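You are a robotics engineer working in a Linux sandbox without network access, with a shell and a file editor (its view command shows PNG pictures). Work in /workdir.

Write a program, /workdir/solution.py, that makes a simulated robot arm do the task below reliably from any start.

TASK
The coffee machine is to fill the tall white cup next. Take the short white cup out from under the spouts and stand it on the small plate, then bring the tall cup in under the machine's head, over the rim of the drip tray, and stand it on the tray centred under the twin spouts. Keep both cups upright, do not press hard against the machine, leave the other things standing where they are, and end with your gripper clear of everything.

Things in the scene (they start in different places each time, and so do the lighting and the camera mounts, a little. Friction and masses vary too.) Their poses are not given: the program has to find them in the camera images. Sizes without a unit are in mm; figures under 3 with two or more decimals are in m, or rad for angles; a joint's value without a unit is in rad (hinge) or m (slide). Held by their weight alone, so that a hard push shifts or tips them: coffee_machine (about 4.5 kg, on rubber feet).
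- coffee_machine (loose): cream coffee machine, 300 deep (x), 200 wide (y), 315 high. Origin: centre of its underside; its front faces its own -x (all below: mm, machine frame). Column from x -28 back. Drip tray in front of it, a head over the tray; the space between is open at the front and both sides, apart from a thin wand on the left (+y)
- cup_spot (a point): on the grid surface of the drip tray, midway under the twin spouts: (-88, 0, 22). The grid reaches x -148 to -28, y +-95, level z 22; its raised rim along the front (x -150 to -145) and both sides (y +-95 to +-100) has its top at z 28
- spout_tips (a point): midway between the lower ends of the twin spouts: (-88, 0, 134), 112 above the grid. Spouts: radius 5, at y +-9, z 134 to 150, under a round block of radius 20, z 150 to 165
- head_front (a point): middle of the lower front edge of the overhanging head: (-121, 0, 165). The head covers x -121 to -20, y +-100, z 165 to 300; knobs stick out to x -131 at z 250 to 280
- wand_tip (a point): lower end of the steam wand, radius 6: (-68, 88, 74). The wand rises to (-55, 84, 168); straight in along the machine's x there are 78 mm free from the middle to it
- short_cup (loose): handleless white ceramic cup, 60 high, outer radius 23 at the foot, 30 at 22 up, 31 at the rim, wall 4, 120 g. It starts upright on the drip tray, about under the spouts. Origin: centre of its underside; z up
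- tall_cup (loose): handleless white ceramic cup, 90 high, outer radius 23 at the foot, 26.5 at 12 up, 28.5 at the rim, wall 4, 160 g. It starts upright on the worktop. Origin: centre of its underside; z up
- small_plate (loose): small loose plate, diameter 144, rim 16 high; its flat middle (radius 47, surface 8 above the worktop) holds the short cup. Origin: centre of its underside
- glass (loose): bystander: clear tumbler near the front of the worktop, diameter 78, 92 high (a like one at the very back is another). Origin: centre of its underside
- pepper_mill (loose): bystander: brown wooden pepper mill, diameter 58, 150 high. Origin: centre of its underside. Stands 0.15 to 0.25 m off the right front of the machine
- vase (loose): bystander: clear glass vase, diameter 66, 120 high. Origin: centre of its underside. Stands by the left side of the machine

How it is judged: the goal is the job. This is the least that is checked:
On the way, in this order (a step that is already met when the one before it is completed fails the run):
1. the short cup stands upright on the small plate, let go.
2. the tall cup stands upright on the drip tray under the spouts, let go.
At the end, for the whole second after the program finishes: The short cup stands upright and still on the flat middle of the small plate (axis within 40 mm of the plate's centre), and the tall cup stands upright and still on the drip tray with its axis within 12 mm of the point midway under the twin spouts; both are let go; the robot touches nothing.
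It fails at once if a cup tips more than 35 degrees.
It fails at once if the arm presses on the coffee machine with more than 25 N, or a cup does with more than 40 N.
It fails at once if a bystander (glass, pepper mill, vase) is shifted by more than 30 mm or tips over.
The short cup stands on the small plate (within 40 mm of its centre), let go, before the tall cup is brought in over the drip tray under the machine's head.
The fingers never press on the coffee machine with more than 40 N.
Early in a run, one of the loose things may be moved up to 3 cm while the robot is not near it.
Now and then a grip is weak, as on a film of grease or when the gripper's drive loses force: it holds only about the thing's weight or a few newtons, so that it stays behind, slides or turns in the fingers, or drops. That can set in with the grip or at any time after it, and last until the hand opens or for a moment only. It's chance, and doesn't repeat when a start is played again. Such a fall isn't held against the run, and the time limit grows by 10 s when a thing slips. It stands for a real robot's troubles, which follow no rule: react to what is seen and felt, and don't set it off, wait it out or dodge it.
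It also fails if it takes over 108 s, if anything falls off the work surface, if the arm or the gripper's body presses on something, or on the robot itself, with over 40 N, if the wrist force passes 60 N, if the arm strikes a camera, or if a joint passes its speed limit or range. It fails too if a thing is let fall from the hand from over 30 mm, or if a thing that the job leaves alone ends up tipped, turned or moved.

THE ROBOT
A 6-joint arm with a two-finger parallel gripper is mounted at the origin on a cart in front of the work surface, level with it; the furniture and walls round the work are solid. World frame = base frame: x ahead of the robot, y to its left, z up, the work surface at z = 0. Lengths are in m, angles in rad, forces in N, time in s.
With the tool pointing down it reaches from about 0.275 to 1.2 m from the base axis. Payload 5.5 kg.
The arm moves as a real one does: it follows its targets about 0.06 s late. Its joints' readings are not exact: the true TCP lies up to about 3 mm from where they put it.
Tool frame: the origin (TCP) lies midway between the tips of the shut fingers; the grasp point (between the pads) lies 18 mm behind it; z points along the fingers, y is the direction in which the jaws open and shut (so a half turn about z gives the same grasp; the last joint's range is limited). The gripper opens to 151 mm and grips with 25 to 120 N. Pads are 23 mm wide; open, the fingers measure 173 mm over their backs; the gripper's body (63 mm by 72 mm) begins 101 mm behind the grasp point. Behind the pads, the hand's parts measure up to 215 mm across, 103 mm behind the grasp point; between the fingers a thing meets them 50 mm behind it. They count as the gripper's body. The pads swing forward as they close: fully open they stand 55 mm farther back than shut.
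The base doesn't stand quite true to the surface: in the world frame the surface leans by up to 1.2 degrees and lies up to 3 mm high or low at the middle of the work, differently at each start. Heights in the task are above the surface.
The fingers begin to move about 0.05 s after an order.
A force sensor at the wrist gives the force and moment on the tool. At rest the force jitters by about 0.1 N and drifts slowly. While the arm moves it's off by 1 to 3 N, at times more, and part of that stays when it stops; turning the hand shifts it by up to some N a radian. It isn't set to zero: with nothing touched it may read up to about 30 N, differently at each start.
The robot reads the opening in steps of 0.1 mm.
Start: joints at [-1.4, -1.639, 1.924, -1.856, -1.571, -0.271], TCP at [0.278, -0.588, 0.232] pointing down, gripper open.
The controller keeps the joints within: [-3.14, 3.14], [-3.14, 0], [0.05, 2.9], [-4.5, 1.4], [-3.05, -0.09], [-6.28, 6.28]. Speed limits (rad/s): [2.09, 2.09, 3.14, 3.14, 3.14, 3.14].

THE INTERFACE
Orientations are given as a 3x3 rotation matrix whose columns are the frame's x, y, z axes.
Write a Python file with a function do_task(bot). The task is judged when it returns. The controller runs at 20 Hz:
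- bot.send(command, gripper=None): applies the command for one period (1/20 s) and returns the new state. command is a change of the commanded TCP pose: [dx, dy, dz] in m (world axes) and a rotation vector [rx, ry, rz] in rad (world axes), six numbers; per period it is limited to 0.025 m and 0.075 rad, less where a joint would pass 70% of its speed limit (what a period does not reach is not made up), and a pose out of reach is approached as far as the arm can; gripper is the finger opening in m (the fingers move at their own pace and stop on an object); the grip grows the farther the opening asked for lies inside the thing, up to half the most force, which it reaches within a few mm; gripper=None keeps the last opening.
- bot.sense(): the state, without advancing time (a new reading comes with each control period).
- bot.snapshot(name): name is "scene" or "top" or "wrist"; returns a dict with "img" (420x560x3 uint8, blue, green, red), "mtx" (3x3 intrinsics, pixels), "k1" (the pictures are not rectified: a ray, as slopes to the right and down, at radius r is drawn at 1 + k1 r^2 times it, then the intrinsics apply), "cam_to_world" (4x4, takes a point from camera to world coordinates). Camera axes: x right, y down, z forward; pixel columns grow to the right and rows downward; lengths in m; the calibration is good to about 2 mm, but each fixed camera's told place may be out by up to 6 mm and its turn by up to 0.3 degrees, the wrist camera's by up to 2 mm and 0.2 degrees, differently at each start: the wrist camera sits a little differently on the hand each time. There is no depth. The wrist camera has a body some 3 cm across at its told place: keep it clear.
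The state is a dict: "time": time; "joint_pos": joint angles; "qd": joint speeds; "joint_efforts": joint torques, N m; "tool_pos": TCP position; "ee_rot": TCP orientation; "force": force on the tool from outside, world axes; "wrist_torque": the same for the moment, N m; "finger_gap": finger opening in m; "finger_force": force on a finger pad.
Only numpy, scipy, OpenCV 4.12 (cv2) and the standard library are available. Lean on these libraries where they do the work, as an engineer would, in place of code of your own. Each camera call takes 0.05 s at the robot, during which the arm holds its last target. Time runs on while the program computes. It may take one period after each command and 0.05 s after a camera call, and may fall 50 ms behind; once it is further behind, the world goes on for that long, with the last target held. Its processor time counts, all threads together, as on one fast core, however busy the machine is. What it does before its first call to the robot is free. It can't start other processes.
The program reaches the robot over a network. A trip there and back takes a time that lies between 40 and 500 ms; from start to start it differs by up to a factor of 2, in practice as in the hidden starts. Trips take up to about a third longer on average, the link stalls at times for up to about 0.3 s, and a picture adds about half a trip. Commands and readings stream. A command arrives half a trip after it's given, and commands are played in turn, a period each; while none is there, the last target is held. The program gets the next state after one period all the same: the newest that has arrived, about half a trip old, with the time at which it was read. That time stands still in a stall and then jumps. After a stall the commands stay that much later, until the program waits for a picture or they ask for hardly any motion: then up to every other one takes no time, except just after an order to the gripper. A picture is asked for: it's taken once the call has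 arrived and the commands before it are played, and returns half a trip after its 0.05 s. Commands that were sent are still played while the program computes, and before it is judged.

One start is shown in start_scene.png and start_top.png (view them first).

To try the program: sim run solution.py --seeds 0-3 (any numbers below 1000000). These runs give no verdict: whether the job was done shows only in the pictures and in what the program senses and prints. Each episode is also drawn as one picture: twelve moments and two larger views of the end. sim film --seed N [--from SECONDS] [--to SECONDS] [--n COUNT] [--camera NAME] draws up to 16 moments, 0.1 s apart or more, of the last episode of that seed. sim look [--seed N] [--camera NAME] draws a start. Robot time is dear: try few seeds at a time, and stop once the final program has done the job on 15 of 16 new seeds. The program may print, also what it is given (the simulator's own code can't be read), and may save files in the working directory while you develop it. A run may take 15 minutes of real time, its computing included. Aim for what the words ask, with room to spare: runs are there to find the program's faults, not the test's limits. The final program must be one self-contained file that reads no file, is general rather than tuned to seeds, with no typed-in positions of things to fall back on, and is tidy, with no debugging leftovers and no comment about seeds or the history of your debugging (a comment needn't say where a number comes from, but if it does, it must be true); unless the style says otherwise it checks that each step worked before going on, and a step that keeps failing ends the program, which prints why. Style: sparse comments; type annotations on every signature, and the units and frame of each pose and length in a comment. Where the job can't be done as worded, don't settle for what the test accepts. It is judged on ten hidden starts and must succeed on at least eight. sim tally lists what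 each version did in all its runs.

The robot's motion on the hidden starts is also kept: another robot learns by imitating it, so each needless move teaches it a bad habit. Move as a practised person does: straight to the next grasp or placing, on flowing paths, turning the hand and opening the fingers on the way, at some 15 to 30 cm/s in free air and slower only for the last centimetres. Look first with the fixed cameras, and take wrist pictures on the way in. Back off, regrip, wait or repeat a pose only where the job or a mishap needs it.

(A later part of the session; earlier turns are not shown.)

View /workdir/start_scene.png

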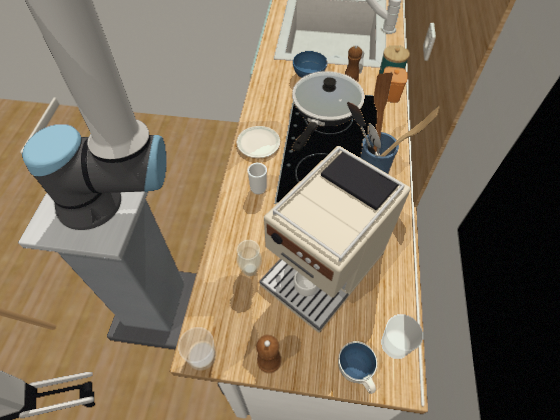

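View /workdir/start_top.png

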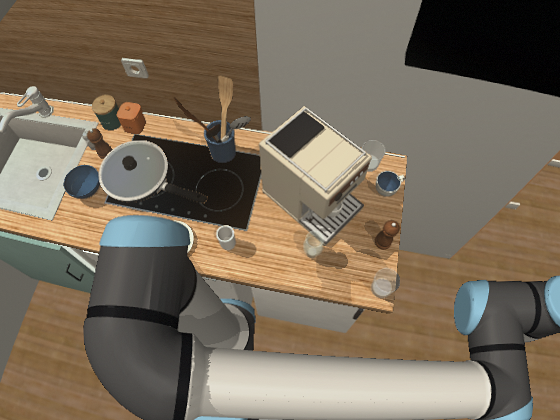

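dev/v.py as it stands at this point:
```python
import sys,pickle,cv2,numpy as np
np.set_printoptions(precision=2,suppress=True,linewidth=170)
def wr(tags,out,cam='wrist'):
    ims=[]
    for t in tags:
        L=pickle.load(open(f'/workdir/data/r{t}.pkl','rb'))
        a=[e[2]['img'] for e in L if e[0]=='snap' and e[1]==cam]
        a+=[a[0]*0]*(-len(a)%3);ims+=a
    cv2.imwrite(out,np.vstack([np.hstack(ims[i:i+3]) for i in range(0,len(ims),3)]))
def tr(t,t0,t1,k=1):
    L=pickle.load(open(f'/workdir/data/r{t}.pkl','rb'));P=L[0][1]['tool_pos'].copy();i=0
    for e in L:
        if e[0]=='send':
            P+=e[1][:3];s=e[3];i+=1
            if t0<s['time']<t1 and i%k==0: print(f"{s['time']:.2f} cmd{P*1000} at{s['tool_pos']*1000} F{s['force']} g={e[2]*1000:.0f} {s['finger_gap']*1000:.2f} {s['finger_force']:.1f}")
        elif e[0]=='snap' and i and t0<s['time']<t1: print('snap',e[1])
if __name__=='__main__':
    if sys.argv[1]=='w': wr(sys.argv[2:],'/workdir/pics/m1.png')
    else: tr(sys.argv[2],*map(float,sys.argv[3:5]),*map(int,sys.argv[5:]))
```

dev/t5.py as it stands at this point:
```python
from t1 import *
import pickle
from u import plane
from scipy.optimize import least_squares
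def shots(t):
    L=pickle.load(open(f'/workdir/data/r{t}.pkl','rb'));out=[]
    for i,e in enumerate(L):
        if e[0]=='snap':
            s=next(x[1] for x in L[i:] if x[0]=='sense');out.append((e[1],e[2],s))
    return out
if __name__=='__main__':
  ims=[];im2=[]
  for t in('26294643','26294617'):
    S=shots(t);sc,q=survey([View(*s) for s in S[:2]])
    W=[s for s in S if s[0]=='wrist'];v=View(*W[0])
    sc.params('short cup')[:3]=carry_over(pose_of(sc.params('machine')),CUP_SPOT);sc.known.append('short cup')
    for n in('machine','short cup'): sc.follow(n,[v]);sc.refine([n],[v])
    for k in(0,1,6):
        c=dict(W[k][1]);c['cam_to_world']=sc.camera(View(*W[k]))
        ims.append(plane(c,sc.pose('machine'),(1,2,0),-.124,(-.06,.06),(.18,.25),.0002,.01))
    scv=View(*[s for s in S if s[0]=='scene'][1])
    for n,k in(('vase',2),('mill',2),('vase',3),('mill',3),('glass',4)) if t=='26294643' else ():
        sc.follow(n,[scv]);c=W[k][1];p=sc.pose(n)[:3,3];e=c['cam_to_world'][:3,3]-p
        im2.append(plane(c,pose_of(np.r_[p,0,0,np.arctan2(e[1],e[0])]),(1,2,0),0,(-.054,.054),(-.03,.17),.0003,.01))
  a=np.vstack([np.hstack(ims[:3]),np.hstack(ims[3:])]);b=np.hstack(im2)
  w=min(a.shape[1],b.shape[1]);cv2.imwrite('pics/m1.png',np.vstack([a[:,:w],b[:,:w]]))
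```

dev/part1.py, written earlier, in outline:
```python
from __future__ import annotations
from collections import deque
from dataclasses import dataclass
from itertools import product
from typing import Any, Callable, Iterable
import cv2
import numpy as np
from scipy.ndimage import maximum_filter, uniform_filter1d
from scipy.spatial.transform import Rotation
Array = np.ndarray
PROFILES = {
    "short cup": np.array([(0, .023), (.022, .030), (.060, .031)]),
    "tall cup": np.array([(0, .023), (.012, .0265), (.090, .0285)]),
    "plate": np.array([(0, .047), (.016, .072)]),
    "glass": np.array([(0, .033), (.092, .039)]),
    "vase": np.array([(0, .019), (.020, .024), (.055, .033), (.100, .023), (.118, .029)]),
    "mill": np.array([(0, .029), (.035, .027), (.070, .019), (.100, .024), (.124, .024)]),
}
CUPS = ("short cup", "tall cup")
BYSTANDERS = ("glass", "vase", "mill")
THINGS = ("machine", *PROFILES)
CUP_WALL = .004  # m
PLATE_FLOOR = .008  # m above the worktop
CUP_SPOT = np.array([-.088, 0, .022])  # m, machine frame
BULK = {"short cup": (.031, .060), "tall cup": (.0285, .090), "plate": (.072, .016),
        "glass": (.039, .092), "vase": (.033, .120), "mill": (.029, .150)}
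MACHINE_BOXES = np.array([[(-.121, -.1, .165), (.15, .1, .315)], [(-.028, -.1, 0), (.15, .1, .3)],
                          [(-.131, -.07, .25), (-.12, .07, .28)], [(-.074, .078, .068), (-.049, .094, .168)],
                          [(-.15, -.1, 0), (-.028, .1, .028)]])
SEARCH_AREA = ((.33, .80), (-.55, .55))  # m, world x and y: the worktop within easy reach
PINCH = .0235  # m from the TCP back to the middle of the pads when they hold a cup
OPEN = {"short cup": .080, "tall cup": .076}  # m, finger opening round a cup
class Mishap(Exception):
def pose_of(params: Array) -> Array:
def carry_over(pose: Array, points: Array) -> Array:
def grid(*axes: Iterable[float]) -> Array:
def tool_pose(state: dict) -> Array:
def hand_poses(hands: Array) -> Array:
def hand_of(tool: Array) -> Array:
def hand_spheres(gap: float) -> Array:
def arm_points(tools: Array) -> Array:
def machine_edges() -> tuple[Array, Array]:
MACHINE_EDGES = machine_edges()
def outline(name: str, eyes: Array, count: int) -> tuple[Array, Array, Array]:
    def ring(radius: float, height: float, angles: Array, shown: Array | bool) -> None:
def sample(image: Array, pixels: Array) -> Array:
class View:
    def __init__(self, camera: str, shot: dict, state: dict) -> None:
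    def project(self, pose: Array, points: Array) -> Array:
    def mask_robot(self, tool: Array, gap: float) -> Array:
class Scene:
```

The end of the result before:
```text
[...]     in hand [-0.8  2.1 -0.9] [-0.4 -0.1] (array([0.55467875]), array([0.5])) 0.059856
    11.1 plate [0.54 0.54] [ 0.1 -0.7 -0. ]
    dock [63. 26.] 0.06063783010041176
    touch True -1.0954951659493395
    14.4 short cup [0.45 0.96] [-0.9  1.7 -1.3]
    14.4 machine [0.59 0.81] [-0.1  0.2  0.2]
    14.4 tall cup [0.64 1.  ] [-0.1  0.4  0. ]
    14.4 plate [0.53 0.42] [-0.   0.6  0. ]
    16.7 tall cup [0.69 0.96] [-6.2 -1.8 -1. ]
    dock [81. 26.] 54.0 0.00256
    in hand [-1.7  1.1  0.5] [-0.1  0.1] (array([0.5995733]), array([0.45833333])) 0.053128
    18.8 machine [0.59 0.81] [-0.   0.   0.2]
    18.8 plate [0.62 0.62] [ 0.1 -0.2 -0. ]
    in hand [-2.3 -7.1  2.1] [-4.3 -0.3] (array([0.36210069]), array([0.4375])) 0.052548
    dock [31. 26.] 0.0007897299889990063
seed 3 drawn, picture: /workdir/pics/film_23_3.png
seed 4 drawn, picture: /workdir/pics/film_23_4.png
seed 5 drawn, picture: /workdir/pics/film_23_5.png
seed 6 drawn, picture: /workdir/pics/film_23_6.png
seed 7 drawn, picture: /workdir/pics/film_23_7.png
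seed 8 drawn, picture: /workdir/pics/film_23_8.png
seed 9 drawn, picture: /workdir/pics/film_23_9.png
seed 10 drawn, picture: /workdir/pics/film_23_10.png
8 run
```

```bash
cd /workdir; sed -i "s/tag = .*/import os; tag = os.urandom(3).hex()/" dev/rec.py; python3 dev/v.py w 26569306; python3 dev/v.py t 26569306 17.8 25 | cut -c1-130
```

View /workdir/pics/m1.png

```text
17.82 cmd[457.48 369.31  50.79] at[456.89 366.61  54.22] F[ 4.97 13.47  6.92] g=76 75.98 0.0
17.86 cmd[457.48 369.31  50.79] at[457.03 367.69  52.86] F[ 5.17 13.7   6.93] g=45 75.98 0.0
17.89 cmd[457.48 369.31  50.79] at[457.13 368.35  52.02] F[ 5.15 12.92  6.82] g=45 75.98 0.0
17.96 cmd[457.48 369.31  50.79] at[457.29 369.12  51.06] F[ 4.95 13.    7.21] g=45 75.98 0.0
17.99 cmd[457.48 369.31  50.79] at[457.33 369.28  50.84] F[ 4.96 12.99  7.38] g=45 75.98 0.0
18.06 cmd[457.48 369.31  50.79] at[457.38 369.37  50.73] F[ 5.03 13.1   7.28] g=45 73.43 0.0
18.12 cmd[457.48 369.31  50.79] at[457.44 369.34  50.76] F[ 4.78 13.02  7.25] g=45 64.38 0.0
18.14 cmd[457.48 369.31  50.79] at[457.44 369.34  50.77] F[ 4.52 13.15  7.58] g=45 60.32 0.0
18.19 cmd[457.48 369.31  50.79] at[457.59 369.34  50.92] F[ 2.46 11.12 22.74] g=45 53.24 55.5
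snap wrist
snap scene
19.00 cmd[457.48 369.31  50.91] at[457.48 369.29  50.79] F[ 4.9  12.61  5.79] g=45 53.59 23.0
19.05 cmd[457.48 369.32  51.27] at[457.41 369.31  50.74] F[ 4.85 12.9   6.1 ] g=45 53.82 15.3
19.10 cmd[457.48 369.34  51.98] at[457.41 369.3   50.73] F[ 4.81 13.12  5.89] g=45 53.82 14.4
19.14 cmd[457.48 369.36  53.17] at[457.4  369.31  50.75] F[ 4.86 12.85  5.77] g=45 53.82 14.3
19.18 cmd[457.49 369.4   54.95] at[457.38 369.31  50.81] F[ 4.57 12.67  5.43] g=45 53.82 14.2
19.25 cmd[457.5  369.44  57.37] at[457.34 369.33  51.2 ] F[ 4.75 12.77  5.33] g=45 53.82 14.2
19.29 cmd[457.5  369.49  60.45] at[457.34 369.34  51.68] F[ 4.48 13.23  5.29] g=45 53.82 14.2
19.33 cmd[457.51 369.54  64.25] at[457.32 369.36  52.49] F[ 4.78 13.    5.03] g=45 53.82 14.2
19.40 cmd[457.52 369.58  68.8 ] at[457.29 369.4   54.6 ] F[ 4.92 12.82  5.12] g=45 53.94 14.2
19.45 cmd[457.59 369.24  74.05] at[457.29 369.44  56.92] F[ 5.15 12.91  5.42] g=45 53.94 14.2
19.49 cmd[457.83 368.    79.73] at[457.3  369.49  59.37] F[ 4.9  13.    5.18] g=45 53.94 14.2
19.55 cmd[458.32 365.33  85.58] at[457.29 369.55  63.62] F[ 4.88 12.82  4.83] g=45 53.94 14.2
19.59 cmd[459.13 360.7   91.35] at[457.3  369.57  67.28] F[ 4.58 14.06  4.9 ] g=45 53.94 14.2
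19.63 cmd[460.35 353.6   96.79] at[457.39 369.34  71.43] F[ 4.7  13.75  5.2 ] g=45 53.94 14.2
19.70 cmd[461.91 344.22 101.88] at[457.62 368.03  78.82] F[ 5.03 14.86  5.8 ] g=45 53.94 14.2
19.75 cmd[463.69 333.12 106.78] at[458.08 365.52  84.64] F[ 4.94 15.    5.08] g=45 53.94 14.2
19.79 cmd[465.59 320.84 111.62] at[458.69 362.03  89.47] F[ 4.56 15.36  5.93] g=45 54.06 14.2
19.83 cmd[467.52 307.9  116.53] at[459.58 356.92  94.12] F[ 5.3  15.54  7.04] g=45 54.06 14.2
19.89 cmd[469.4  294.83 121.6 ] at[461.23 347.07 100.24] F[ 5.02 14.73  6.23] g=45 54.06 14.2
19.94 cmd[471.2  281.81 126.81] at[462.94 336.53 105.2 ] F[ 5.04 13.32  5.68] g=45 54.06 14.2
20.00 cmd[472.96 268.82 132.13] at[465.15 322.53 110.88] F[ 4.4 11.3  5.5] g=45 52.55 67.9
20.04 cmd[474.69 255.85 137.51] at[466.77 311.87 114.96] F[ 4.54 12.5   5.06] g=45 52.55 68.1
20.08 cmd[476.39 242.88 142.95] at[468.38 300.98 119.13] F[ 4.32 12.17  4.38] g=45 52.55 68.0
20.14 cmd[478.08 229.93 148.43] at[470.56 285.72 125.15] F[ 4.45 13.78  4.68] g=45 52.55 68.0
20.20 cmd[479.75 216.97 153.92] at[472.66 270.52 131.33] F[ 4.9  12.46  5.59] g=45 52.55 68.0
20.25 cmd[481.42 204.   159.41] at[474.41 257.52 136.71] F[ 4.57 13.2   5.66] g=45 52.55 68.0
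20.30 cmd[483.09 191.03 164.88] at[476.13 244.55 142.15] F[ 4.86 13.38  4.89] g=45 52.55 68.0
20.35 cmd[484.77 178.03 170.34] at[477.82 231.59 147.62] F[ 5.81 12.45  4.17] g=45 52.55 68.0
20.40 cmd[486.47 165.02 175.75] at[479.5  218.63 153.11] F[ 4.92 13.24  5.33] g=45 52.55 68.0
20.44 cmd[488.18 151.98 181.12] at[480.9  207.83 157.69] F[ 4.16 11.67  5.28] g=45 52.55 68.0
20.49 cmd[489.92 138.91 186.42] at[482.58 194.85 163.18] F[ 5.42 12.42  6.05] g=45 52.55 68.0
20.55 cmd[491.68 125.8  191.66] at[484.54 179.69 169.55] F[ 4.46 12.04  6.45] g=45 52.55 68.0
20.59 cmd[493.49 112.66 196.79] at[485.95 168.86 174.07] F[ 4.39 12.42  6.16] g=45 52.55 68.0
20.63 cmd[495.33  99.48 201.83] at[487.38 158.   178.56] F[ 5.1  12.15  4.66] g=45 52.55 68.0
20.68 cmd[497.22  86.25 206.75] at[489.08 145.14 183.82] F[3.58 7.32 6.08] g=45 52.55 68.1
20.75 cmd[499.15  72.97 211.55] at[491.19 129.46 190.11] F[ 5.73 13.19  3.52] g=45 52.55 68.0
20.80 cmd[501.15  59.64 216.18] at[492.9  116.62 195.16] F[ 5.58 11.94  4.55] g=45 52.55 68.0
20.84 cmd[503.22  46.25 220.64] at[494.45 105.64 199.4 ] F[ 4.68 12.28  5.03] g=45 52.55 68.0
20.88 cmd[505.36  32.8  224.92] at[495.7   96.81 202.74] F[ 4.56 11.92  5.74] g=45 52.55 68.0
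20.94 cmd[507.58  19.29 228.99] at[498.26  79.11 209.24] F[ 5.1  12.46  6.18] g=45 52.55 68.0
20.99 cmd[509.9    5.72 232.79] at[500.23  65.79 213.97] F[ 4.85 12.25  6.74] g=45 52.55 68.0
21.04 cmd[512.32  -7.91 236.33] at[502.27  52.42 218.52] F[ 4.99 12.58  5.88] g=45 52.55 68.0
21.09 cmd[514.85 -21.61 239.59] at[504.38  39.   222.89] F[ 4.66 13.43  6.76] g=45 52.55 68.0
21.14 cmd[517.51 -35.36 242.48] at[506.58  25.52 227.07] F[ 3.99 12.84  5.6 ] g=45 52.55 68.0
21.18 cmd[520.32 -49.17 244.95] at[508.45  14.23 230.35] F[ 4.58 12.46  5.84] g=45 52.55 68.0
21.23 cmd[523.27 -63.02 247.01] at[510.81   0.63 234.06] F[ 4.05 12.47  6.04] g=45 52.55 68.0
21.30 cmd[526.4  -76.89 248.54] at[514.11 -17.6  238.57] F[ 4.79 12.81  6.3 ] g=45 52.55 68.0
21.34 cmd[529.75 -90.75 249.41] at[516.29 -29.03 241.1 ] F[ 4.72 12.36  7.23] g=45 52.55 68.0
21.38 cmd[ 533.3  -104.58  249.6 ] at[518.56 -40.53 243.35] F[ 4.23 11.79  6.22] g=45 52.55 68.0
21.44 cmd[ 537.1  -118.27  248.99] at[521.91 -56.66 246.02] F[ 4.76 13.63  5.11] g=45 52.55 68.0
21.49 cmd[ 541.17 -131.78  247.4 ] at[524.96 -70.53 247.79] F[ 5.36 13.14  5.17] g=45 52.55 68.0
21.54 cmd[ 545.5  -144.95  244.74] at[528.21 -84.42 248.98] F[ 5.53 12.65  5.42] g=45 52.55 68.0
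21.59 cmd[ 550.1  -157.62  240.9 ] at[531.67 -98.28 249.49] F[ 4.43 13.32  5.53] g=45 52.55 68.0
21.65 cmd[ 554.96 -169.55  235.73] at[ 535.99 -114.34  249.14] F[ 3.47 12.28  5.82] g=45 52.55 68.0
21.70 cmd[ 560.03 -180.54  229.19] at[ 539.98 -127.92  247.85] F[ 4.53 12.65  4.78] g=45 52.55 68.0
21.73 cmd[ 565.26 -190.3   221.25] at[ 542.08 -134.63  246.82] F[ 5.17 11.93  4.74] g=45 52.55 68.0
21.79 cmd[ 570.56 -198.66  212.03] at[ 547.99 -151.98  242.71] F[ 4.4  12.37  4.93] g=45 52.55 68.0
21.84 cmd[ 575.85 -205.45  201.63] at[ 552.73 -164.28  238.18] F[ 4.84 11.61  5.94] g=45 52.55 68.0
21.88 cmd[ 581.04 -210.7   190.36] at[ 556.03 -172.04  234.4 ] F[ 4.43 10.92  6.68] g=45 52.55 68.0
21.94 cmd[ 585.9  -214.49  178.96] at[ 562.87 -186.08  225.02] F[ 4.54 10.83  6.41] g=45 52.55 68.0
21.99 cmd[ 590.22 -217.02  168.19] at[ 568.11 -195.07  216.34] F[ 3.94 10.63  6.39] g=45 52.55 68.0
22.05 cmd[ 593.85 -218.59  158.75] at[ 574.28 -203.76  204.77] F[ 4.02 10.43  6.27] g=45 52.55 68.0
22.08 cmd[ 596.61 -219.51  151.32] at[ 577.78 -207.72  197.52] F[ 4.26 10.81  5.83] g=45 52.55 68.0
22.14 cmd[ 598.42 -219.96  146.37] at[ 583.62 -213.01  184.27] F[ 5.61 10.38  5.45] g=45 52.55 68.0
22.18 cmd[ 599.48 -220.17  143.42] at[ 586.69 -215.12  176.77] F[ 5.89 10.97  5.19] g=45 52.55 68.0
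22.24 cmd[ 599.99 -220.27  141.98] at[ 592.04 -217.82  162.95] F[ 5.4  11.27  4.57] g=45 52.55 68.0
22.29 cmd[ 600.15 -220.3   141.52] at[ 595.16 -218.86  154.45] F[ 6.6  11.14  4.4 ] g=45 52.55 68.0
snap wrist
snap scene
22.88 cmd[ 600.48 -220.1   141.11] at[ 600.08 -220.19  141.39] F[ 4.81 11.75  5.68] g=45 52.55 68.0
22.94 cmd[ 601.46 -219.52  139.88] at[ 600.08 -220.19  141.39] F[ 4.46 12.03  5.73] g=45 52.55 68.0
23.00 cmd[ 603.41 -218.34  137.41] at[ 600.08 -220.19  141.39] F[ 4.83 12.2   5.4 ] g=45 52.55 68.0
23.04 cmd[ 606.65 -216.4   133.35] at[ 600.15 -220.17  141.32] F[ 4.51 11.94  5.99] g=45 52.55 68.0
23.10 cmd[ 611.35 -213.58  127.54] at[ 600.7  -219.95  140.73] F[ 4.33 11.46  6.11] g=45 52.55 68.0
23.13 cmd[ 617.07 -210.15  120.63] at[ 601.41 -219.6   139.89] F[ 3.89 11.54  7.23] g=45 52.55 68.0
23.20 cmd[ 623.34 -206.39  113.28] at[ 603.82 -218.24  136.88] F[ 3.83 11.08  6.9 ] g=45 52.55 68.0
23.25 cmd[ 629.71 -202.56  106.15] at[ 607.06 -216.42  132.95] F[ 3.72 10.68  7.38] g=45 52.55 68.0
23.29 cmd[ 635.79 -198.92   99.8 ] at[ 610.87 -214.3   128.35] F[ 4.18 10.94  7.63] g=45 52.55 68.0
23.35 cmd[ 641.34 -195.59   94.48] at[ 616.77 -210.51  120.95] F[ 3.64 10.99  7.18] g=45 52.55 68.0
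23.39 cmd[ 646.46 -192.51   90.09] at[ 621.53 -207.7   115.42] F[ 3.19 11.4   5.92] g=45 52.55 68.0
23.45 cmd[ 651.24 -189.64   86.55] at[ 628.8  -203.27  107.14] F[ 4.65 12.18  5.  ] g=45 52.55 68.1
23.49 cmd[ 655.77 -186.91   83.75] at[ 633.86 -200.06  101.62] F[ 5.17 12.7   4.6 ] g=45 52.55 68.1
23.53 cmd[ 660.12 -184.3    81.66] at[ 638.62 -197.02   96.74] F[ 4.9  12.75  5.17] g=45 52.55 68.1
23.59 cmd[ 664.28 -181.8    80.25] at[ 644.81 -193.28   91.15] F[ 5.71 12.45  5.15] g=45 52.55 68.1
23.63 cmd[ 668.31 -179.38   79.37] at[ 648.89 -190.75   87.88] F[ 4.96 11.84  5.52] g=45 52.55 68.1
23.69 cmd[ 672.24 -177.02   78.86] at[ 654.29 -187.48   84.26] F[ 5.47 13.19  5.03] g=45 52.55 68.1
23.74 cmd[ 676.1  -174.7    78.57] at[ 658.69 -184.85   81.97] F[ 5.15 12.09  4.97] g=45 52.55 68.1
23.79 cmd[ 679.85 -172.45   78.27] at[ 662.91 -182.33   80.36] F[ 5.02 12.49  4.93] g=45 52.55 68.1
23.84 cmd[ 683.34 -170.35   77.78] at[ 666.98 -179.91   79.32] F[ 4.67 12.19  4.71] g=45 52.55 68.1
23.90 cmd[ 686.41 -168.5    77.02] at[ 671.6  -177.17   78.65] F[ 5.23 12.39  5.42] g=45 52.55 68.0
23.95 cmd[ 688.92 -167.     75.99] at[ 675.48 -174.87   78.34] F[ 4.52 12.29  5.18] g=45 52.55 68.1
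23.99 cmd[ 690.7  -165.92   74.7 ] at[ 678.63 -173.01   78.12] F[ 4.93 12.24  5.66] g=45 52.55 68.1
24.04 cmd[ 691.82 -165.25   73.32] at[ 682.21 -170.89   77.73] F[ 5.06 11.83  5.68] g=45 52.55 68.1
24.10 cmd[ 692.43 -164.89   72.06] at[ 685.89 -168.67   76.94] F[ 5.49 12.11  6.22] g=45 52.55 68.1
24.14 cmd[ 692.68 -164.73   71.13] at[ 688.08 -167.36   76.14] F[ 5.3  12.51  5.8 ] g=45 52.55 68.1
24.19 cmd[ 692.73 -164.71   70.51] at[ 690.09 -166.13   74.99] F[ 5.47 12.67  5.33] g=45 52.55 68.1
24.25 cmd[ 692.73 -164.71   70.2 ] at[ 691.57 -165.2    73.36] F[ 5.08 12.42  5.66] g=45 52.55 68.1
24.29 cmd[ 692.73 -164.71   70.1 ] at[ 692.47 -164.97   72.86] F[ 2.72 11.81 23.37] g=45 52.55 68.8
```

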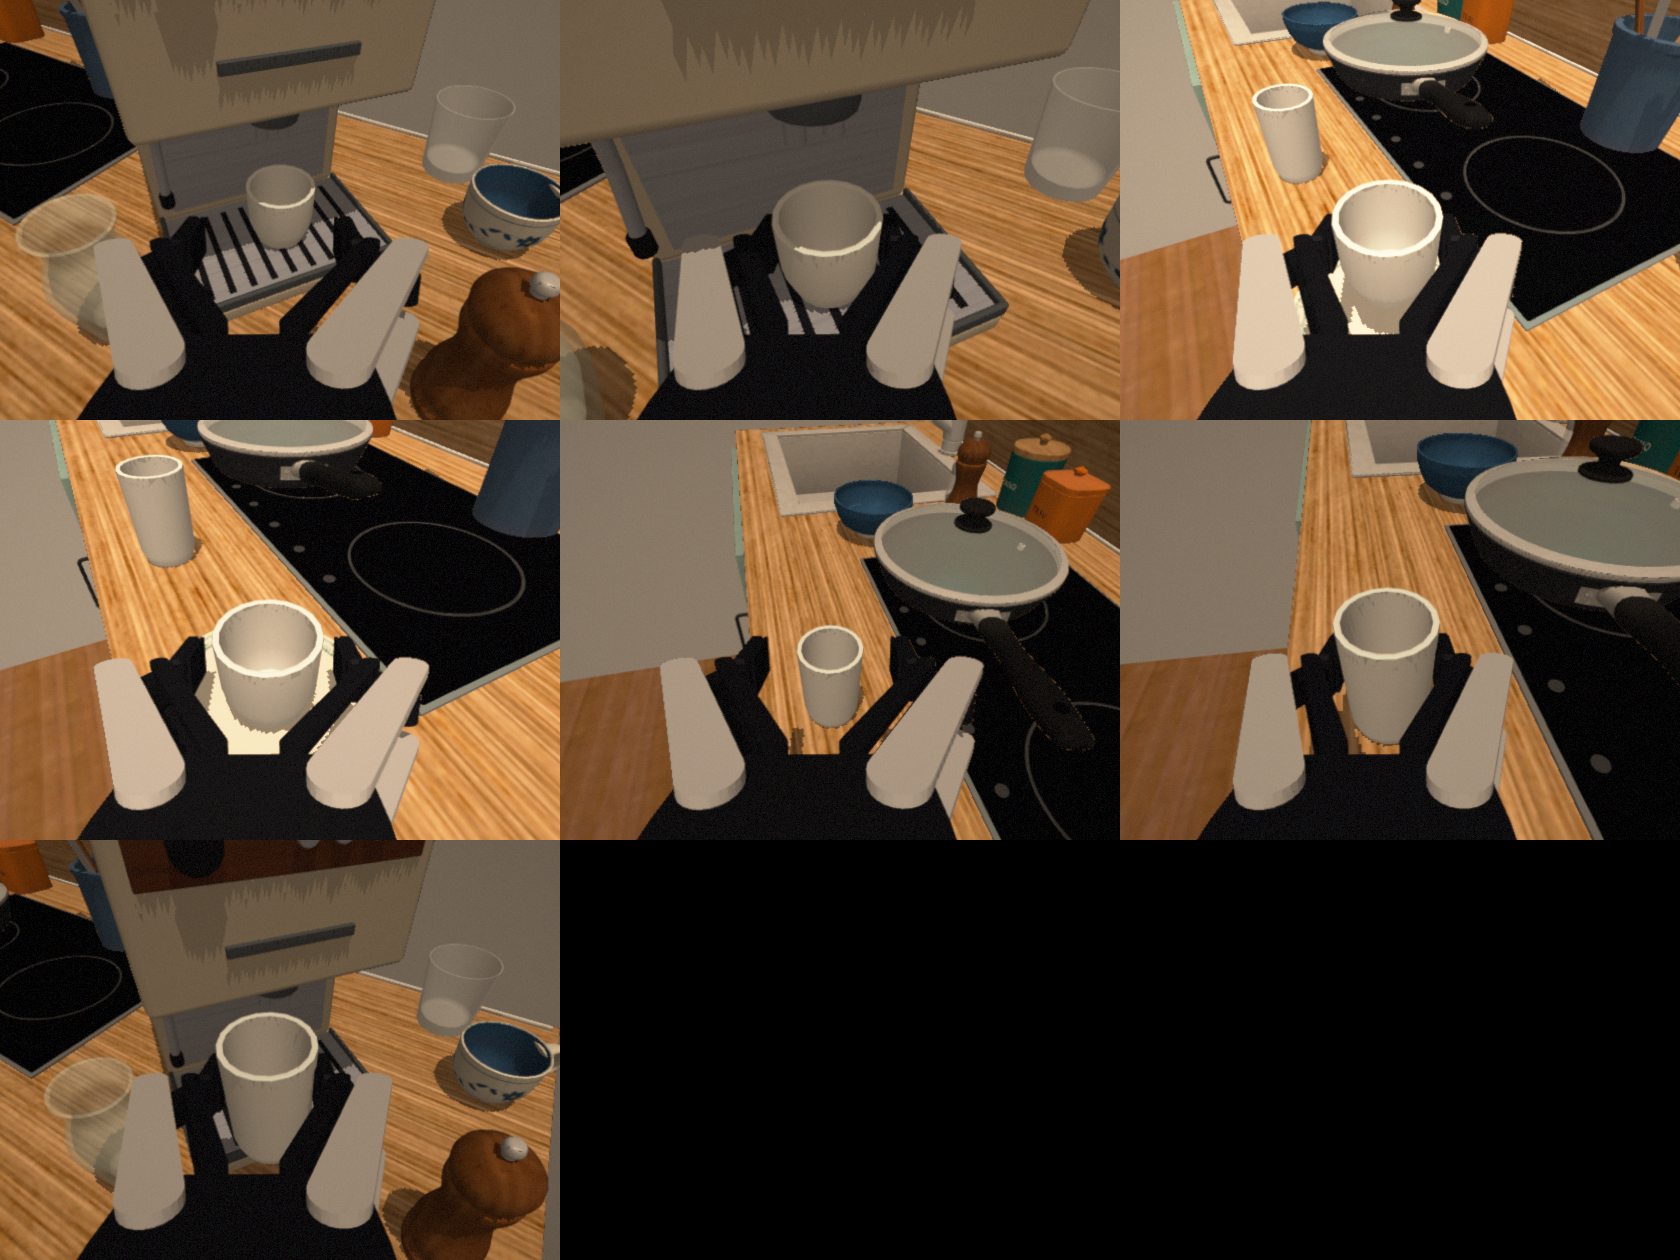

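```bash
cd /workdir; ls data; cat > dev/cal.py <<'E'
from t5 import *
import part1,glob
from scipy.sparse import lil_matrix
names='pitch sw sx0 sx1 px pz0 pz1 py bx bz by lx lz ly lzf'.split()
th0=np.array([.019,.003,-.138,-.038,-.122,.245,.285,.088,-.125,.201,.045,.045,.305,.075,.301])
def model(th):
    pitch,sw,sx0,sx1,px,pz0,pz1,py,bx,bz,by,lx,lz,ly,lzf=th
    lines=[((lx,-.065,lzf),(lx,.065,lzf),14),((.125,-ly,lz),(.055,-ly,lz),8),((.055,ly,lz),(.125,ly,lz),8),
     ((px,.035,pz1),(px,-.08,pz1),12),((px,-.08,pz0),(px,.035,pz0),12),((px,py,.249),(px,py,.279),5),((px,-py,.279),(px,-py,.249),5),
     ((bx,-.04,bz),(bx,.04,bz),10),((bx,by,bz+.002),(bx,by,bz+.005),4),((bx,-by,bz+.005),(bx,-by,bz+.002),4)]
    for y in pitch*np.arange(-4,5):
        lines+=[((-.132,y+sw,.0222),(-.046,y+sw,.0222),4),((-.046,y-sw,.0222),(-.132,y-sw,.0222),4),((sx0,y-.0005,.0222),(sx0,y+.0005,.0222),2),((sx1,y+.0005,.0222),(sx1,y-.0005,.0222),2)]
    P=np.vstack([np.linspace(a,b,n) for a,b,n in lines]);R=np.vstack([np.tile(np.subtract(b,a),(n,1)) for a,b,n in lines])
    return P,R/np.linalg.norm(R,axis=1,keepdims=True)
runs=[]
for f in sorted(glob.glob('data/r*.pkl')):
    S=shots(f[6:-4]);V=[View(*s) for s in S];W=[v for v in V if v.camera=='wrist']
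    if len(W)<9: continue
    runs.append((V,W))
th=th0.copy()
for it in range(3):
  part1.MACHINE_EDGES=model(th);obs=[];X0=[]
  for r,(V,W) in enumerate(runs):
    sc,q=survey(V[:2]);sc.params('short cup')[:3]=carry_over(pose_of(sc.params('machine')),CUP_SPOT);sc.known.append('short cup')
    sc.follow('short cup',W[:1],.02)
    sc.refine(['machine','short cup'],[W[0],W[1]]);sc.refine(['machine'],V[:2]+W[:2])
    X0.append(np.r_[sc.mean[:24],sc.params('machine')])
    for v in V[:2]+[W[0],W[1],W[6],W[7],W[8]]:
        if v is W[6]: sc.known.remove('short cup');sc.put('tall cup',pose_of(np.array([9,9,0,0,0,0.])))
        if v is W[7]: sc.put('tall cup',sc.pose('machine')@pose_of(np.r_[CUP_SPOT,0,0,0]))
        _,px,nn,sh=(a[0] for a in sc.edges_seen('machine',v,np.zeros((1,3)),36))
        if v is W[6]: sh[82:]=False
        if sh.sum()<3: continue
        o,w=edge_offsets(v,px[sh],nn[sh],7 if it==0 and v.camera=='wrist' else 4,True);ok=w>.08
        obs.append((r,v,np.where(sh)[0][ok],(px[sh]+o[:,None]*nn[sh])[ok],nn[sh][ok]))
  n=len(th);sg=np.r_[1e-4,1e-4,.0025,.011,.011,1e-4,np.repeat([.004,.003,.004,.003,.0012,.002],3),1,1,.0002,.0005,.0005,1]
  def res(x):
    P=model(x[:n])[0];X=x[n:].reshape(-1,30);out=[(x[:n]-th0)/.01,[(x[2]+x[3]+.176)/1e-5]]
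    out.append((X/sg).ravel())
    for r,v,idx,px,nn in obs:
        m=X[r];c=m[Scene.SLOT[v.camera]]
        p=v.project(v.told@pose_of(c),carry_over(sc.surface(m)@pose_of(m[24:]),P[idx]));out.append(((p-px)*nn).sum(1)/.6)
    return np.concatenate(out)
  s=least_squares(res,np.r_[th,np.ravel(X0)],loss='soft_l1',x_scale=.001,max_nfev=25);th=s.x[:n]
  print(dict(zip(names,(th*1000).round(2).tolist())),np.median(np.abs(s.fun))*.6)
print(s.x[n:].reshape(-1,30)[:,[2,3,4,18,19,20]]*1000)
E
time OMP_NUM_THREADS=2 python3 dev/cal.py
python3 - <<'E'
import pickle,glob,numpy as np
for f in sorted(glob.glob('/workdir/data/r*.pkl')):
    L=pickle.load(open(f,'rb'));seg=[];out=[];prev=None
    for e in L:
        if e[0]=='send':
            if e[2]<.055 and np.abs(e[1]).max()>0: seg.append((e[3]['finger_gap']*1000,e[3]['finger_force']))
            elif e[2]>.06 and seg:
                a=np.array(seg);out.append((np.unique(a[:,0].round(2)).tolist()[:6],a[:,1].min().round(),a[:,1].max().round()));seg=[]
    print(f[-12:],out)
E
```

```text
probe2.pkl
r26294617.pkl
r26294643.pkl
r26494243.pkl
r26494273.pkl
r26494370.pkl
r26540336.pkl
r26541126.pkl
r26546054.pkl
r26569306.pkl
s0.pkl
s1.pkl
s10.pkl
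s11.pkl
s2.pkl
s3.pkl
s4.pkl
s5.pkl
s6.pkl
s7.pkl
s8.pkl
s9.pkl
{'pitch': 19.06, 'sw': 2.81, 'sx0': -138.05, 'sx1': -37.95, 'px': -123.61, 'pz0': 245.79, 'pz1': 286.76, 'py': 87.63, 'bx': -125.48, 'bz': 201.98, 'by': 44.84, 'lx': 39.58, 'lz': 304.8, 'ly': 75.45, 'lzf': 309.16} 0.1958355844784929
{'pitch': 18.98, 'sw': 2.78, 'sx0': -137.79, 'sx1': -38.21, 'px': -122.41, 'pz0': 244.76, 'pz1': 285.84, 'py': 87.83, 'bx': -124.42, 'bz': 200.97, 'by': 44.96, 'lx': 40.74, 'lz': 303.9, 'ly': 75.31, 'lzf': 307.55} 0.2088651440647925
{'pitch': 18.94, 'sw': 2.77, 'sx0': -137.64, 'sx1': -38.36, 'px': -122.27, 'pz0': 243.89, 'pz1': 285.22, 'py': 87.67, 'bx': -124.01, 'bz': 200.11, 'by': 44.93, 'lx': 40.75, 'lz': 303.5, 'ly': 75.14, 'lzf': 306.72} 0.20523249551546568
[[  0.6928  14.1976  -5.63    -0.014   -0.934    1.3738]
 [ -0.0902  -3.9283  19.8415   0.0481  -0.0375  -0.3638]
 [  1.2369  -0.31     6.4374   1.9911   0.2742  -1.2063]
 [ -1.5384   1.5584 -16.0338   0.1071   0.1093  -0.572 ]
 [  0.995   14.4784   5.1078   0.3062   0.5939  -1.3613]
 [  1.849   12.3274  -5.9086  -0.2167  -0.5417   0.6308]
 [ -0.2929  -4.9846   9.2758  -0.7274   0.0366   1.3129]
 [  2.1098  -4.7447  10.9729   0.7672  -0.6676   0.3907]]
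26294617.pkl [([58.93], np.float64(62.0), np.float64(64.0)), ([53.36], np.float64(62.0), np.float64(63.0))]
26294643.pkl [([58.46, 58.58], np.float64(63.0), np.float64(64.0)), ([52.66, 52.78], np.float64(62.0), np.float64(62.0))]
26494243.pkl [([60.09, 60.2], np.float64(63.0), np.float64(64.0)), ([52.32, 52.43], np.float64(62.0), np.float64(63.0))]
26494273.pkl [([59.86], np.float64(63.0), np.float64(64.0)), ([53.82], np.float64(62.0), np.float64(63.0))]
26494370.pkl [([58.93], np.float64(63.0), np.float64(64.0)), ([53.24], np.float64(62.0), np.float64(63.0))]
26540336.pkl [([58.58], np.float64(63.0), np.float64(64.0)), ([53.82], np.float64(62.0), np.float64(63.0))]
26541126.pkl [([59.28], np.float64(63.0), np.float64(64.0)), ([53.94], np.float64(62.0), np.float64(63.0))]
26546054.pkl [([59.39, 59.51], np.float64(63.0), np.float64(64.0)), ([53.82], np.float64(62.0), np.float64(63.0))]
26569306.pkl [([59.86], np.float64(63.0), np.float64(64.0))]

real	1m33.632s
user	1m50.526s
sys	0m0.847s
```

```bash
cd /workdir; python3 dev/v.py w 26494243; python3 dev/v.py t 26494243 21 33 2 | cut -c1-130
```

View /workdir/pics/m1.png

```text
21.07 cmd[484.43 356.16  45.59] at[481.4  346.43  58.4 ] F[-5.18 -0.78 -2.97] g=76 75.98 0.0
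21.18 cmd[484.52 356.43  45.22] at[483.17 352.46  50.43] F[-5.05 -0.23 -3.73] g=76 75.98 0.0
21.26 cmd[484.52 356.43  45.22] at[483.85 354.86  47.23] F[-5.37 -0.28 -3.36] g=45 75.98 0.0
21.37 cmd[484.52 356.43  45.22] at[484.33 356.3   45.37] F[-5.2  -0.5  -3.08] g=45 75.98 0.0
21.48 cmd[484.52 356.43  45.22] at[484.45 356.48  45.15] F[-4.8 -0.8 -3. ] g=45 73.43 0.0
21.57 cmd[484.52 356.43  45.22] at[484.5  356.44  45.2 ] F[-5.06 -1.03 -3.1 ] g=45 57.65 0.0
snap wrist
snap scene
22.58 cmd[484.52 356.43  45.35] at[484.4  356.43  45.1 ] F[-5.06 -0.93 -4.69] g=45 52.43 62.5
22.65 cmd[484.51 356.4   46.44] at[484.4  356.42  45.1 ] F[-5.22 -0.71 -5.1 ] g=45 52.43 62.5
22.78 cmd[484.48 356.33  49.47] at[484.39 356.43  45.11] F[-5.23 -0.77 -4.94] g=45 52.43 62.5
22.88 cmd[484.45 356.22  55.05] at[484.4  356.38  45.47] F[-4.93 -1.03 -4.9 ] g=45 52.43 62.5
22.97 cmd[484.41 356.12  63.47] at[484.35 356.38  46.73] F[-4.88 -0.86 -5.14] g=45 52.43 62.5
23.09 cmd[483.74 355.88  75.31] at[484.27 356.29  51.45] F[-5.59 -1.03 -5.42] g=45 52.43 62.4
23.18 cmd[480.71 355.    90.76] at[484.23 356.19  57.53] F[-5.28 -0.6  -6.1 ] g=45 52.43 62.4
23.27 cmd[473.97 352.62 109.54] at[484.11 356.07  66.15] F[-4.54 -0.5  -5.58] g=45 52.43 62.4
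23.38 cmd[464.78 347.7  130.16] at[482.98 355.65  79.11] F[-4.61 -1.06 -6.65] g=45 52.43 62.5
23.49 cmd[455.58 338.6  151.02] at[478.51 354.26  96.86] F[-4.24 -0.55 -6.02] g=45 52.43 62.5
23.56 cmd[448.04 324.41 170.82] at[473.64 352.4  109.71] F[-4.59 -0.32 -5.83] g=45 52.43 62.5
23.65 cmd[442.57 305.37 188.81] at[465.28 347.95 128.56] F[-5.51 -0.13 -5.28] g=45 52.43 62.5
23.78 cmd[439.16 282.89 204.41] at[453.23 335.19 156.17] F[-5.09 -0.17 -4.33] g=45 52.43 62.5
23.88 cmd[437.56 258.33 217.52] at[446.23 319.64 175.56] F[-5.17 -0.24 -3.46] g=45 52.43 62.5
23.95 cmd[437.38 232.55 228.52] at[442.76 306.67 187.43] F[-5.43 -0.71 -4.73] g=45 52.43 62.5
24.09 cmd[438.29 206.01 237.79] at[438.39 274.38 209.08] F[-5.01 -0.17 -3.1 ] g=45 52.43 62.5
24.19 cmd[440.09 178.99 245.6 ] at[437.4  249.73 221.33] F[-3.87 -3.93 -2.42] g=45 52.43 62.5
24.28 cmd[442.61 151.66 252.2 ] at[437.49 227.61 230.16] F[-5.96 -0.79 -4.65] g=45 52.43 62.5
24.39 cmd[445.78 124.11 257.66] at[438.74 198.73 239.89] F[-5.84 -1.04 -5.21] g=45 52.43 62.5
24.49 cmd[449.52  96.42 262.12] at[440.76 171.59 247.39] F[-5.3  -0.81 -5.31] g=45 52.43 62.5
24.57 cmd[453.8   68.65 265.6 ] at[442.98 148.77 252.71] F[-6.13 -0.02 -5.53] g=45 52.43 62.5
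24.68 cmd[458.6   40.83 268.11] at[446.2  121.2  258.09] F[-5.36 -0.13 -5.54] g=45 52.43 62.5
24.78 cmd[463.91  13.02 269.66] at[450.33  91.19 262.76] F[-5.11 -1.37 -4.29] g=45 52.43 62.5
24.88 cmd[469.75 -14.73 270.19] at[454.69  63.42 266.07] F[-5.76 -2.14 -4.89] g=45 52.43 62.5
24.98 cmd[476.12 -42.38 269.67] at[459.58  35.61 268.41] F[-5.65 -2.68 -4.41] g=45 52.43 62.5
25.08 cmd[483.12 -69.82 267.88] at[464.99   7.81 269.79] F[-5.87 -2.08 -5.06] g=45 52.43 62.5
25.18 cmd[490.79 -96.95 264.72] at[470.9  -19.92 270.11] F[-5.73 -0.92 -4.86] g=45 52.43 62.5
25.29 cmd[ 499.25 -123.56  259.86] at[477.96 -49.83 269.24] F[-5.5  -0.9  -4.46] g=45 52.43 62.5
25.38 cmd[ 508.65 -149.27  252.89] at[484.5  -74.94 267.34] F[-5.97 -1.36 -4.73] g=45 52.43 62.5
25.48 cmd[ 519.15 -173.45  243.23] at[ 492.31 -101.99  263.87] F[-6.89 -1.75 -5.54] g=45 52.43 62.5
25.56 cmd[ 530.9  -194.91  230.17] at[ 498.69 -121.92  260.14] F[-5.93 -2.87 -5.25] g=45 52.43 62.5
25.68 cmd[ 543.78 -211.97  213.24] at[ 509.69 -151.91  251.94] F[-5.89 -2.28 -5.2 ] g=45 52.43 62.5
25.79 cmd[ 557.33 -223.27  192.74] at[ 522.22 -179.63  239.97] F[-6.99 -2.22 -4.47] g=45 52.43 62.5
25.88 cmd[ 570.02 -229.05  171.61] at[ 533.24 -198.58  227.23] F[-6.19 -2.98 -4.33] g=45 52.43 62.5
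25.97 cmd[ 579.47 -231.22  155.02] at[ 544.04 -212.38  212.81] F[-5.77 -3.37 -3.9 ] g=45 52.43 62.5
26.07 cmd[ 584.02 -231.77  146.85] at[ 558.64 -224.26  190.55] F[-6.4  -2.44 -5.16] g=45 52.43 62.5
26.18 cmd[ 585.22 -231.89  144.68] at[ 571.86 -229.61  168.09] F[-5.63 -2.41 -5.5 ] g=45 52.43 62.5
snap wrist
snap scene
27.05 cmd[ 585.61 -231.77  144.25] at[ 585.16 -231.81  144.53] F[-6.62 -1.73 -4.75] g=45 52.43 62.5
27.14 cmd[ 588.98 -230.62  140.68] at[ 585.16 -231.81  144.53] F[-6.65 -1.41 -4.57] g=45 52.43 62.5
27.24 cmd[ 598.15 -227.51  131.06] at[ 585.21 -231.8   144.49] F[-6.91 -1.85 -4.66] g=45 52.43 62.5
27.36 cmd[ 612.03 -222.8   117.1 ] at[ 586.65 -231.36  142.99] F[-7.83 -1.59 -3.73] g=45 52.43 62.4
27.45 cmd[ 626.42 -217.91  103.86] at[ 591.04 -230.18  138.55] F[-8.   -2.51 -3.73] g=45 52.43 62.5
27.54 cmd[ 638.64 -213.64   94.23] at[ 600.64 -227.06  128.67] F[-6.88 -1.78 -3.93] g=45 52.43 62.5
27.66 cmd[ 648.95 -209.41   87.71] at[ 617.12 -221.18  112.18] F[-6.81 -2.07 -4.9 ] g=45 52.43 62.5
27.73 cmd[ 657.76 -204.55   83.81] at[ 627.52 -217.36  102.67] F[-6.05 -1.6  -5.37] g=45 52.43 62.5
27.85 cmd[ 665.27 -199.04   82.16] at[ 641.37 -212.28   92.01] F[-5.47 -2.46 -5.04] g=45 52.43 62.5
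27.96 cmd[ 672.13 -193.25   81.56] at[ 652.07 -207.59   85.84] F[-5.97 -1.88 -5.41] g=45 52.43 62.5
28.06 cmd[ 678.23 -188.02   80.52] at[ 660.37 -202.51   82.85] F[-6.38 -1.27 -5.76] g=45 52.43 62.5
28.15 cmd[ 682.55 -184.31   78.43] at[ 667.03 -197.35   81.74] F[-5.96 -1.09 -5.65] g=45 52.43 62.5
28.24 cmd[ 684.49 -182.65   75.72] at[ 673.21 -192.13   81.21] F[-6.33 -1.59 -4.71] g=45 52.43 62.5
28.34 cmd[ 684.93 -182.27   73.9 ] at[ 679.04 -187.13   80.04] F[-5.89 -2.2  -4.48] g=45 52.43 62.5
28.45 cmd[ 684.93 -182.27   73.27] at[ 683.1  -183.58   77.59] F[-4.93 -0.88 -5.14] g=45 52.43 62.5
28.55 cmd[ 684.93 -182.27   73.25] at[ 684.5  -182.33   75.18] F[-6.14 -1.78 -4.89] g=45 52.43 62.5
28.66 cmd[ 684.93 -182.27   73.25] at[ 684.8  -182.08   73.45] F[-6.33 -1.62 -4.88] g=45 52.43 62.5
28.76 cmd[ 684.93 -182.27   72.45] at[ 684.8  -182.13   73.06] F[-6.2  -1.56 -5.05] g=45 52.43 62.5
28.84 cmd[ 684.93 -182.27   72.16] at[ 684.82 -182.17   73.07] F[-6.33 -1.85 -4.75] g=45 52.43 62.5
28.96 cmd[ 684.93 -182.27   72.16] at[ 684.84 -182.21   72.9 ] F[-6.48 -1.7  -4.48] g=45 52.43 62.5
29.05 cmd[ 684.93 -182.27   71.75] at[ 684.82 -182.2    72.21] F[-6.42 -1.68 -4.71] g=45 52.43 62.5
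29.16 cmd[ 684.93 -182.27   71.1 ] at[ 684.81 -182.17   71.98] F[-6.24 -1.46 -4.7 ] g=45 52.43 62.5
29.26 cmd[ 684.93 -182.27   71.08] at[ 684.83 -182.19   71.92] F[-6.41 -1.65 -4.84] g=45 52.43 62.5
29.33 cmd[ 684.93 -182.27   70.88] at[ 684.83 -182.21   71.59] F[-6.11 -1.57 -4.83] g=45 52.43 62.5
29.46 cmd[ 684.93 -182.27   70.29] at[ 684.81 -182.17   70.93] F[-6.05 -1.68 -5.02] g=45 52.43 62.5
29.55 cmd[ 684.93 -182.27   70.01] at[ 684.82 -182.18   70.9 ] F[-6.2  -1.65 -4.76] g=45 52.43 62.5
29.66 cmd[ 684.93 -182.27   69.9 ] at[ 684.83 -182.2    70.64] F[-6.42 -1.54 -5.02] g=45 52.43 62.5
29.76 cmd[ 684.93 -182.27   69.45] at[ 684.82 -182.19   70.03] F[-6.55 -1.92 -4.97] g=45 52.43 62.5
29.85 cmd[ 684.93 -182.27   68.98] at[ 684.81 -182.17   69.84] F[-6.42 -1.42 -5.09] g=45 52.43 62.5
29.95 cmd[ 684.93 -182.27   68.89] at[ 684.82 -182.19   69.69] F[-6.4 -1.7 -4.9] g=45 52.43 62.5
30.05 cmd[ 684.93 -182.27   68.6 ] at[ 684.83 -182.2    69.2 ] F[-6.27 -1.75 -5.04] g=45 52.43 62.5
30.16 cmd[ 684.93 -182.27   68.01] at[ 684.81 -182.17   68.79] F[-6.17 -1.64 -4.79] g=45 52.43 62.5
30.24 cmd[ 684.93 -182.27   67.86] at[ 684.82 -182.18   68.71] F[-5.95 -1.4  -5.  ] g=45 52.43 62.5
30.35 cmd[ 684.93 -182.27   67.65] at[ 684.83 -182.21   68.35] F[-6.23 -1.5  -5.04] g=45 52.43 62.5
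30.45 cmd[ 684.93 -182.27   67.16] at[ 684.81 -182.17   67.82] F[-6.2  -1.46 -5.36] g=45 52.43 62.5
30.55 cmd[ 684.93 -182.27   66.82] at[ 684.81 -182.18   67.68] F[-6.29 -1.44 -5.04] g=45 52.43 62.5
30.65 cmd[ 684.93 -182.27   66.7 ] at[ 684.83 -182.19   67.44] F[-6.24 -1.37 -4.96] g=45 52.43 62.5
30.73 cmd[ 684.93 -182.27   66.35] at[ 684.83 -182.19   67.07] F[-6.02 -1.23 -4.97] g=45 52.43 62.5
30.86 cmd[ 684.93 -182.27   65.84] at[ 684.82 -182.19   66.66] F[-6.28 -1.4  -4.45] g=45 52.43 62.5
30.94 cmd[ 684.93 -182.27   65.75] at[ 684.87 -182.22   66.58] F[-6.56 -1.68 -3.27] g=45 52.43 62.6
31.05 cmd[ 684.93 -182.27   65.55] at[ 684.94 -182.29   66.32] F[-6.49 -1.92 -2.5 ] g=45 52.43 62.2
31.14 cmd[ 684.93 -182.27   65.29] at[ 684.96 -182.33   65.91] F[-6.81 -1.79 -2.33] g=45 52.43 62.0
31.26 cmd[ 684.93 -182.27   64.9 ] at[ 684.96 -182.33   65.77] F[-6.86 -2.14 -2.23] g=45 52.32 62.0
31.35 cmd[ 684.93 -182.27   64.8 ] at[ 684.97 -182.35   65.58] F[-6.59 -2.16 -2.09] g=45 52.32 62.0
31.46 cmd[ 684.93 -182.27   64.58] at[ 685.   -182.36   65.26] F[-7.11 -2.17 -1.09] g=45 52.32 61.9
31.56 cmd[ 684.93 -182.27   64.58] at[ 685.03 -182.39   65.05] F[-7.52 -2.4  -0.43] g=76 52.32 61.8
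31.63 cmd[ 684.93 -182.27   64.58] at[ 685.04 -182.41   64.98] F[-6.98 -2.29 -0.42] g=76 52.32 61.8
31.74 cmd[ 684.93 -182.27   64.58] at[ 685.05 -182.43   64.79] F[-6.46 -2.22 -5.12] g=76 53.01 38.7
31.86 cmd[ 684.93 -182.27   64.58] at[ 684.92 -182.27   64.59] F[-6.47 -1.97 -3.08] g=76 70.64 0.0
snap wrist
snap scene
32.84 cmd[ 684.37 -182.69   65.12] at[ 684.92 -182.27   64.59] F[-6.47 -1.72 -3.24] g=76 75.98 0.0
32.94 cmd[ 682.16 -184.39   67.27] at[ 684.92 -182.27   64.59] F[-6.39 -1.88 -3.14] g=76 75.98 0.0
```

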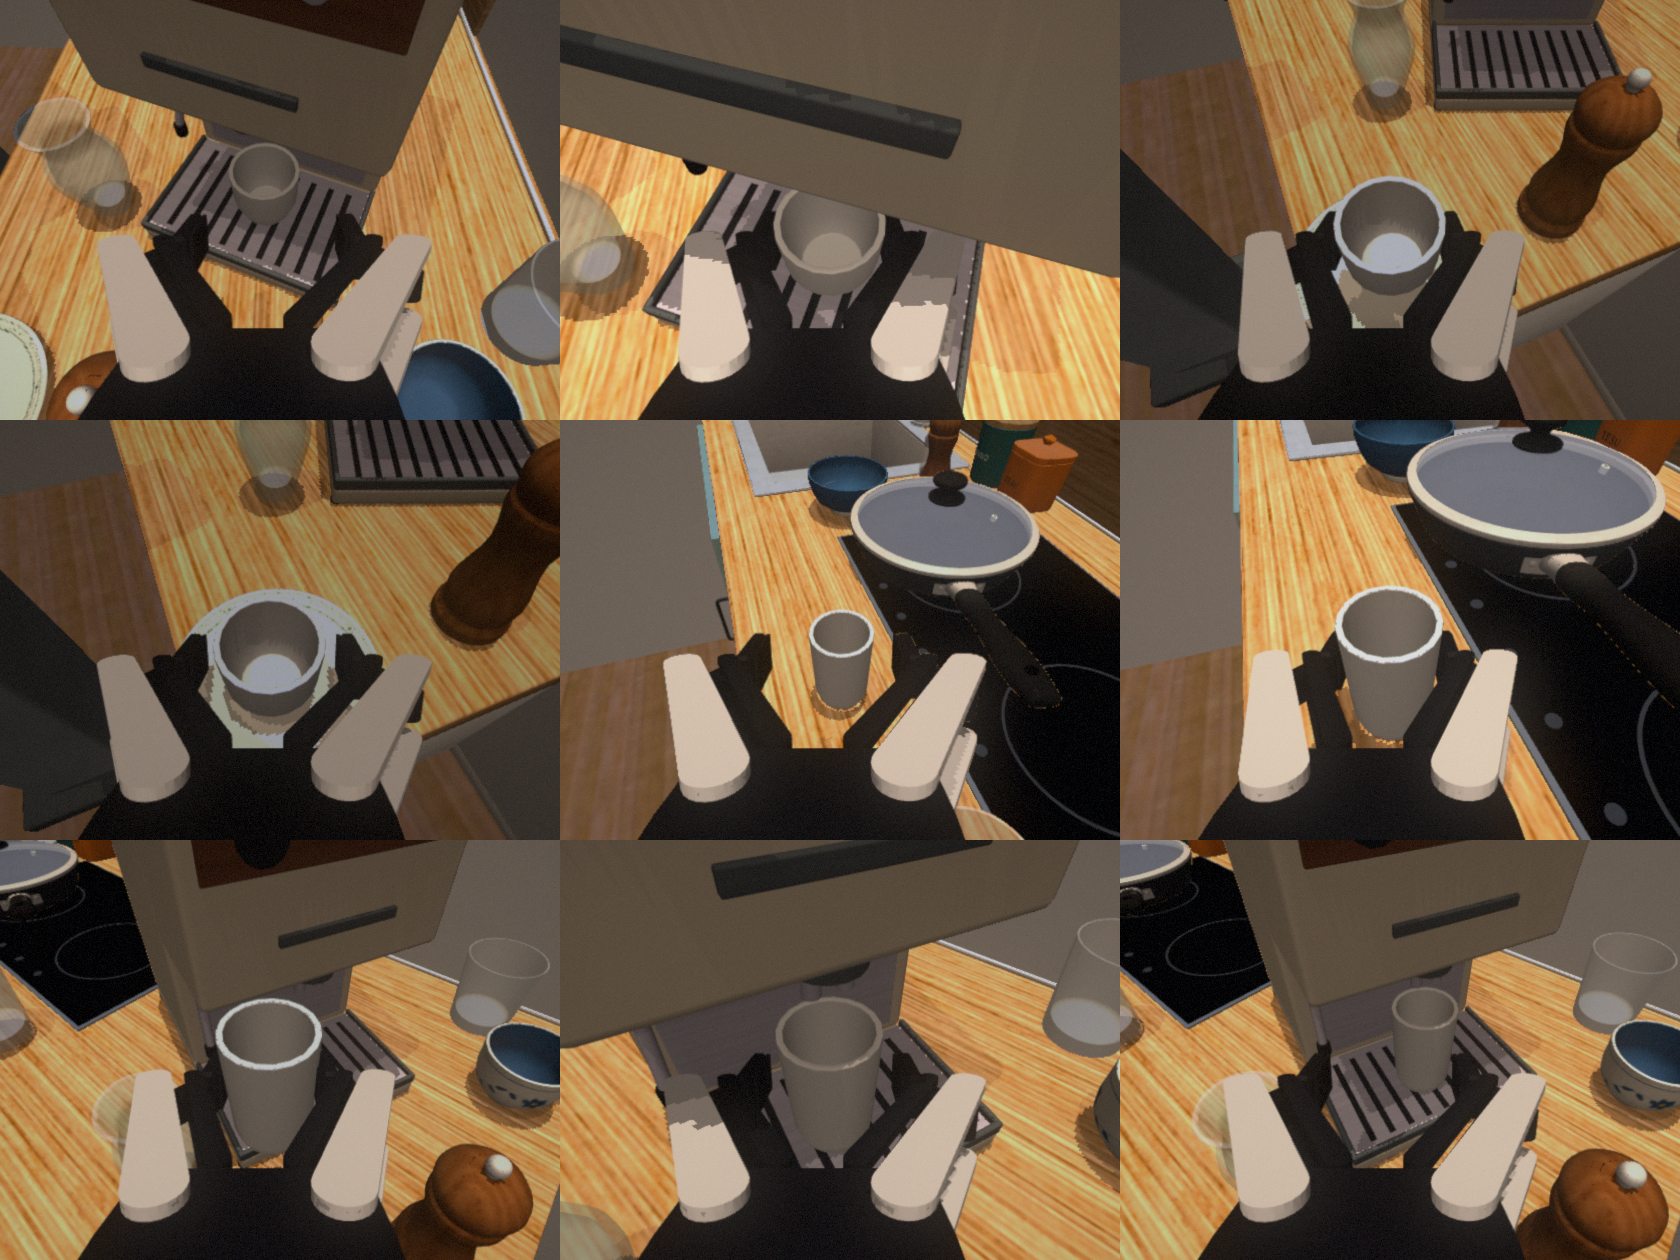

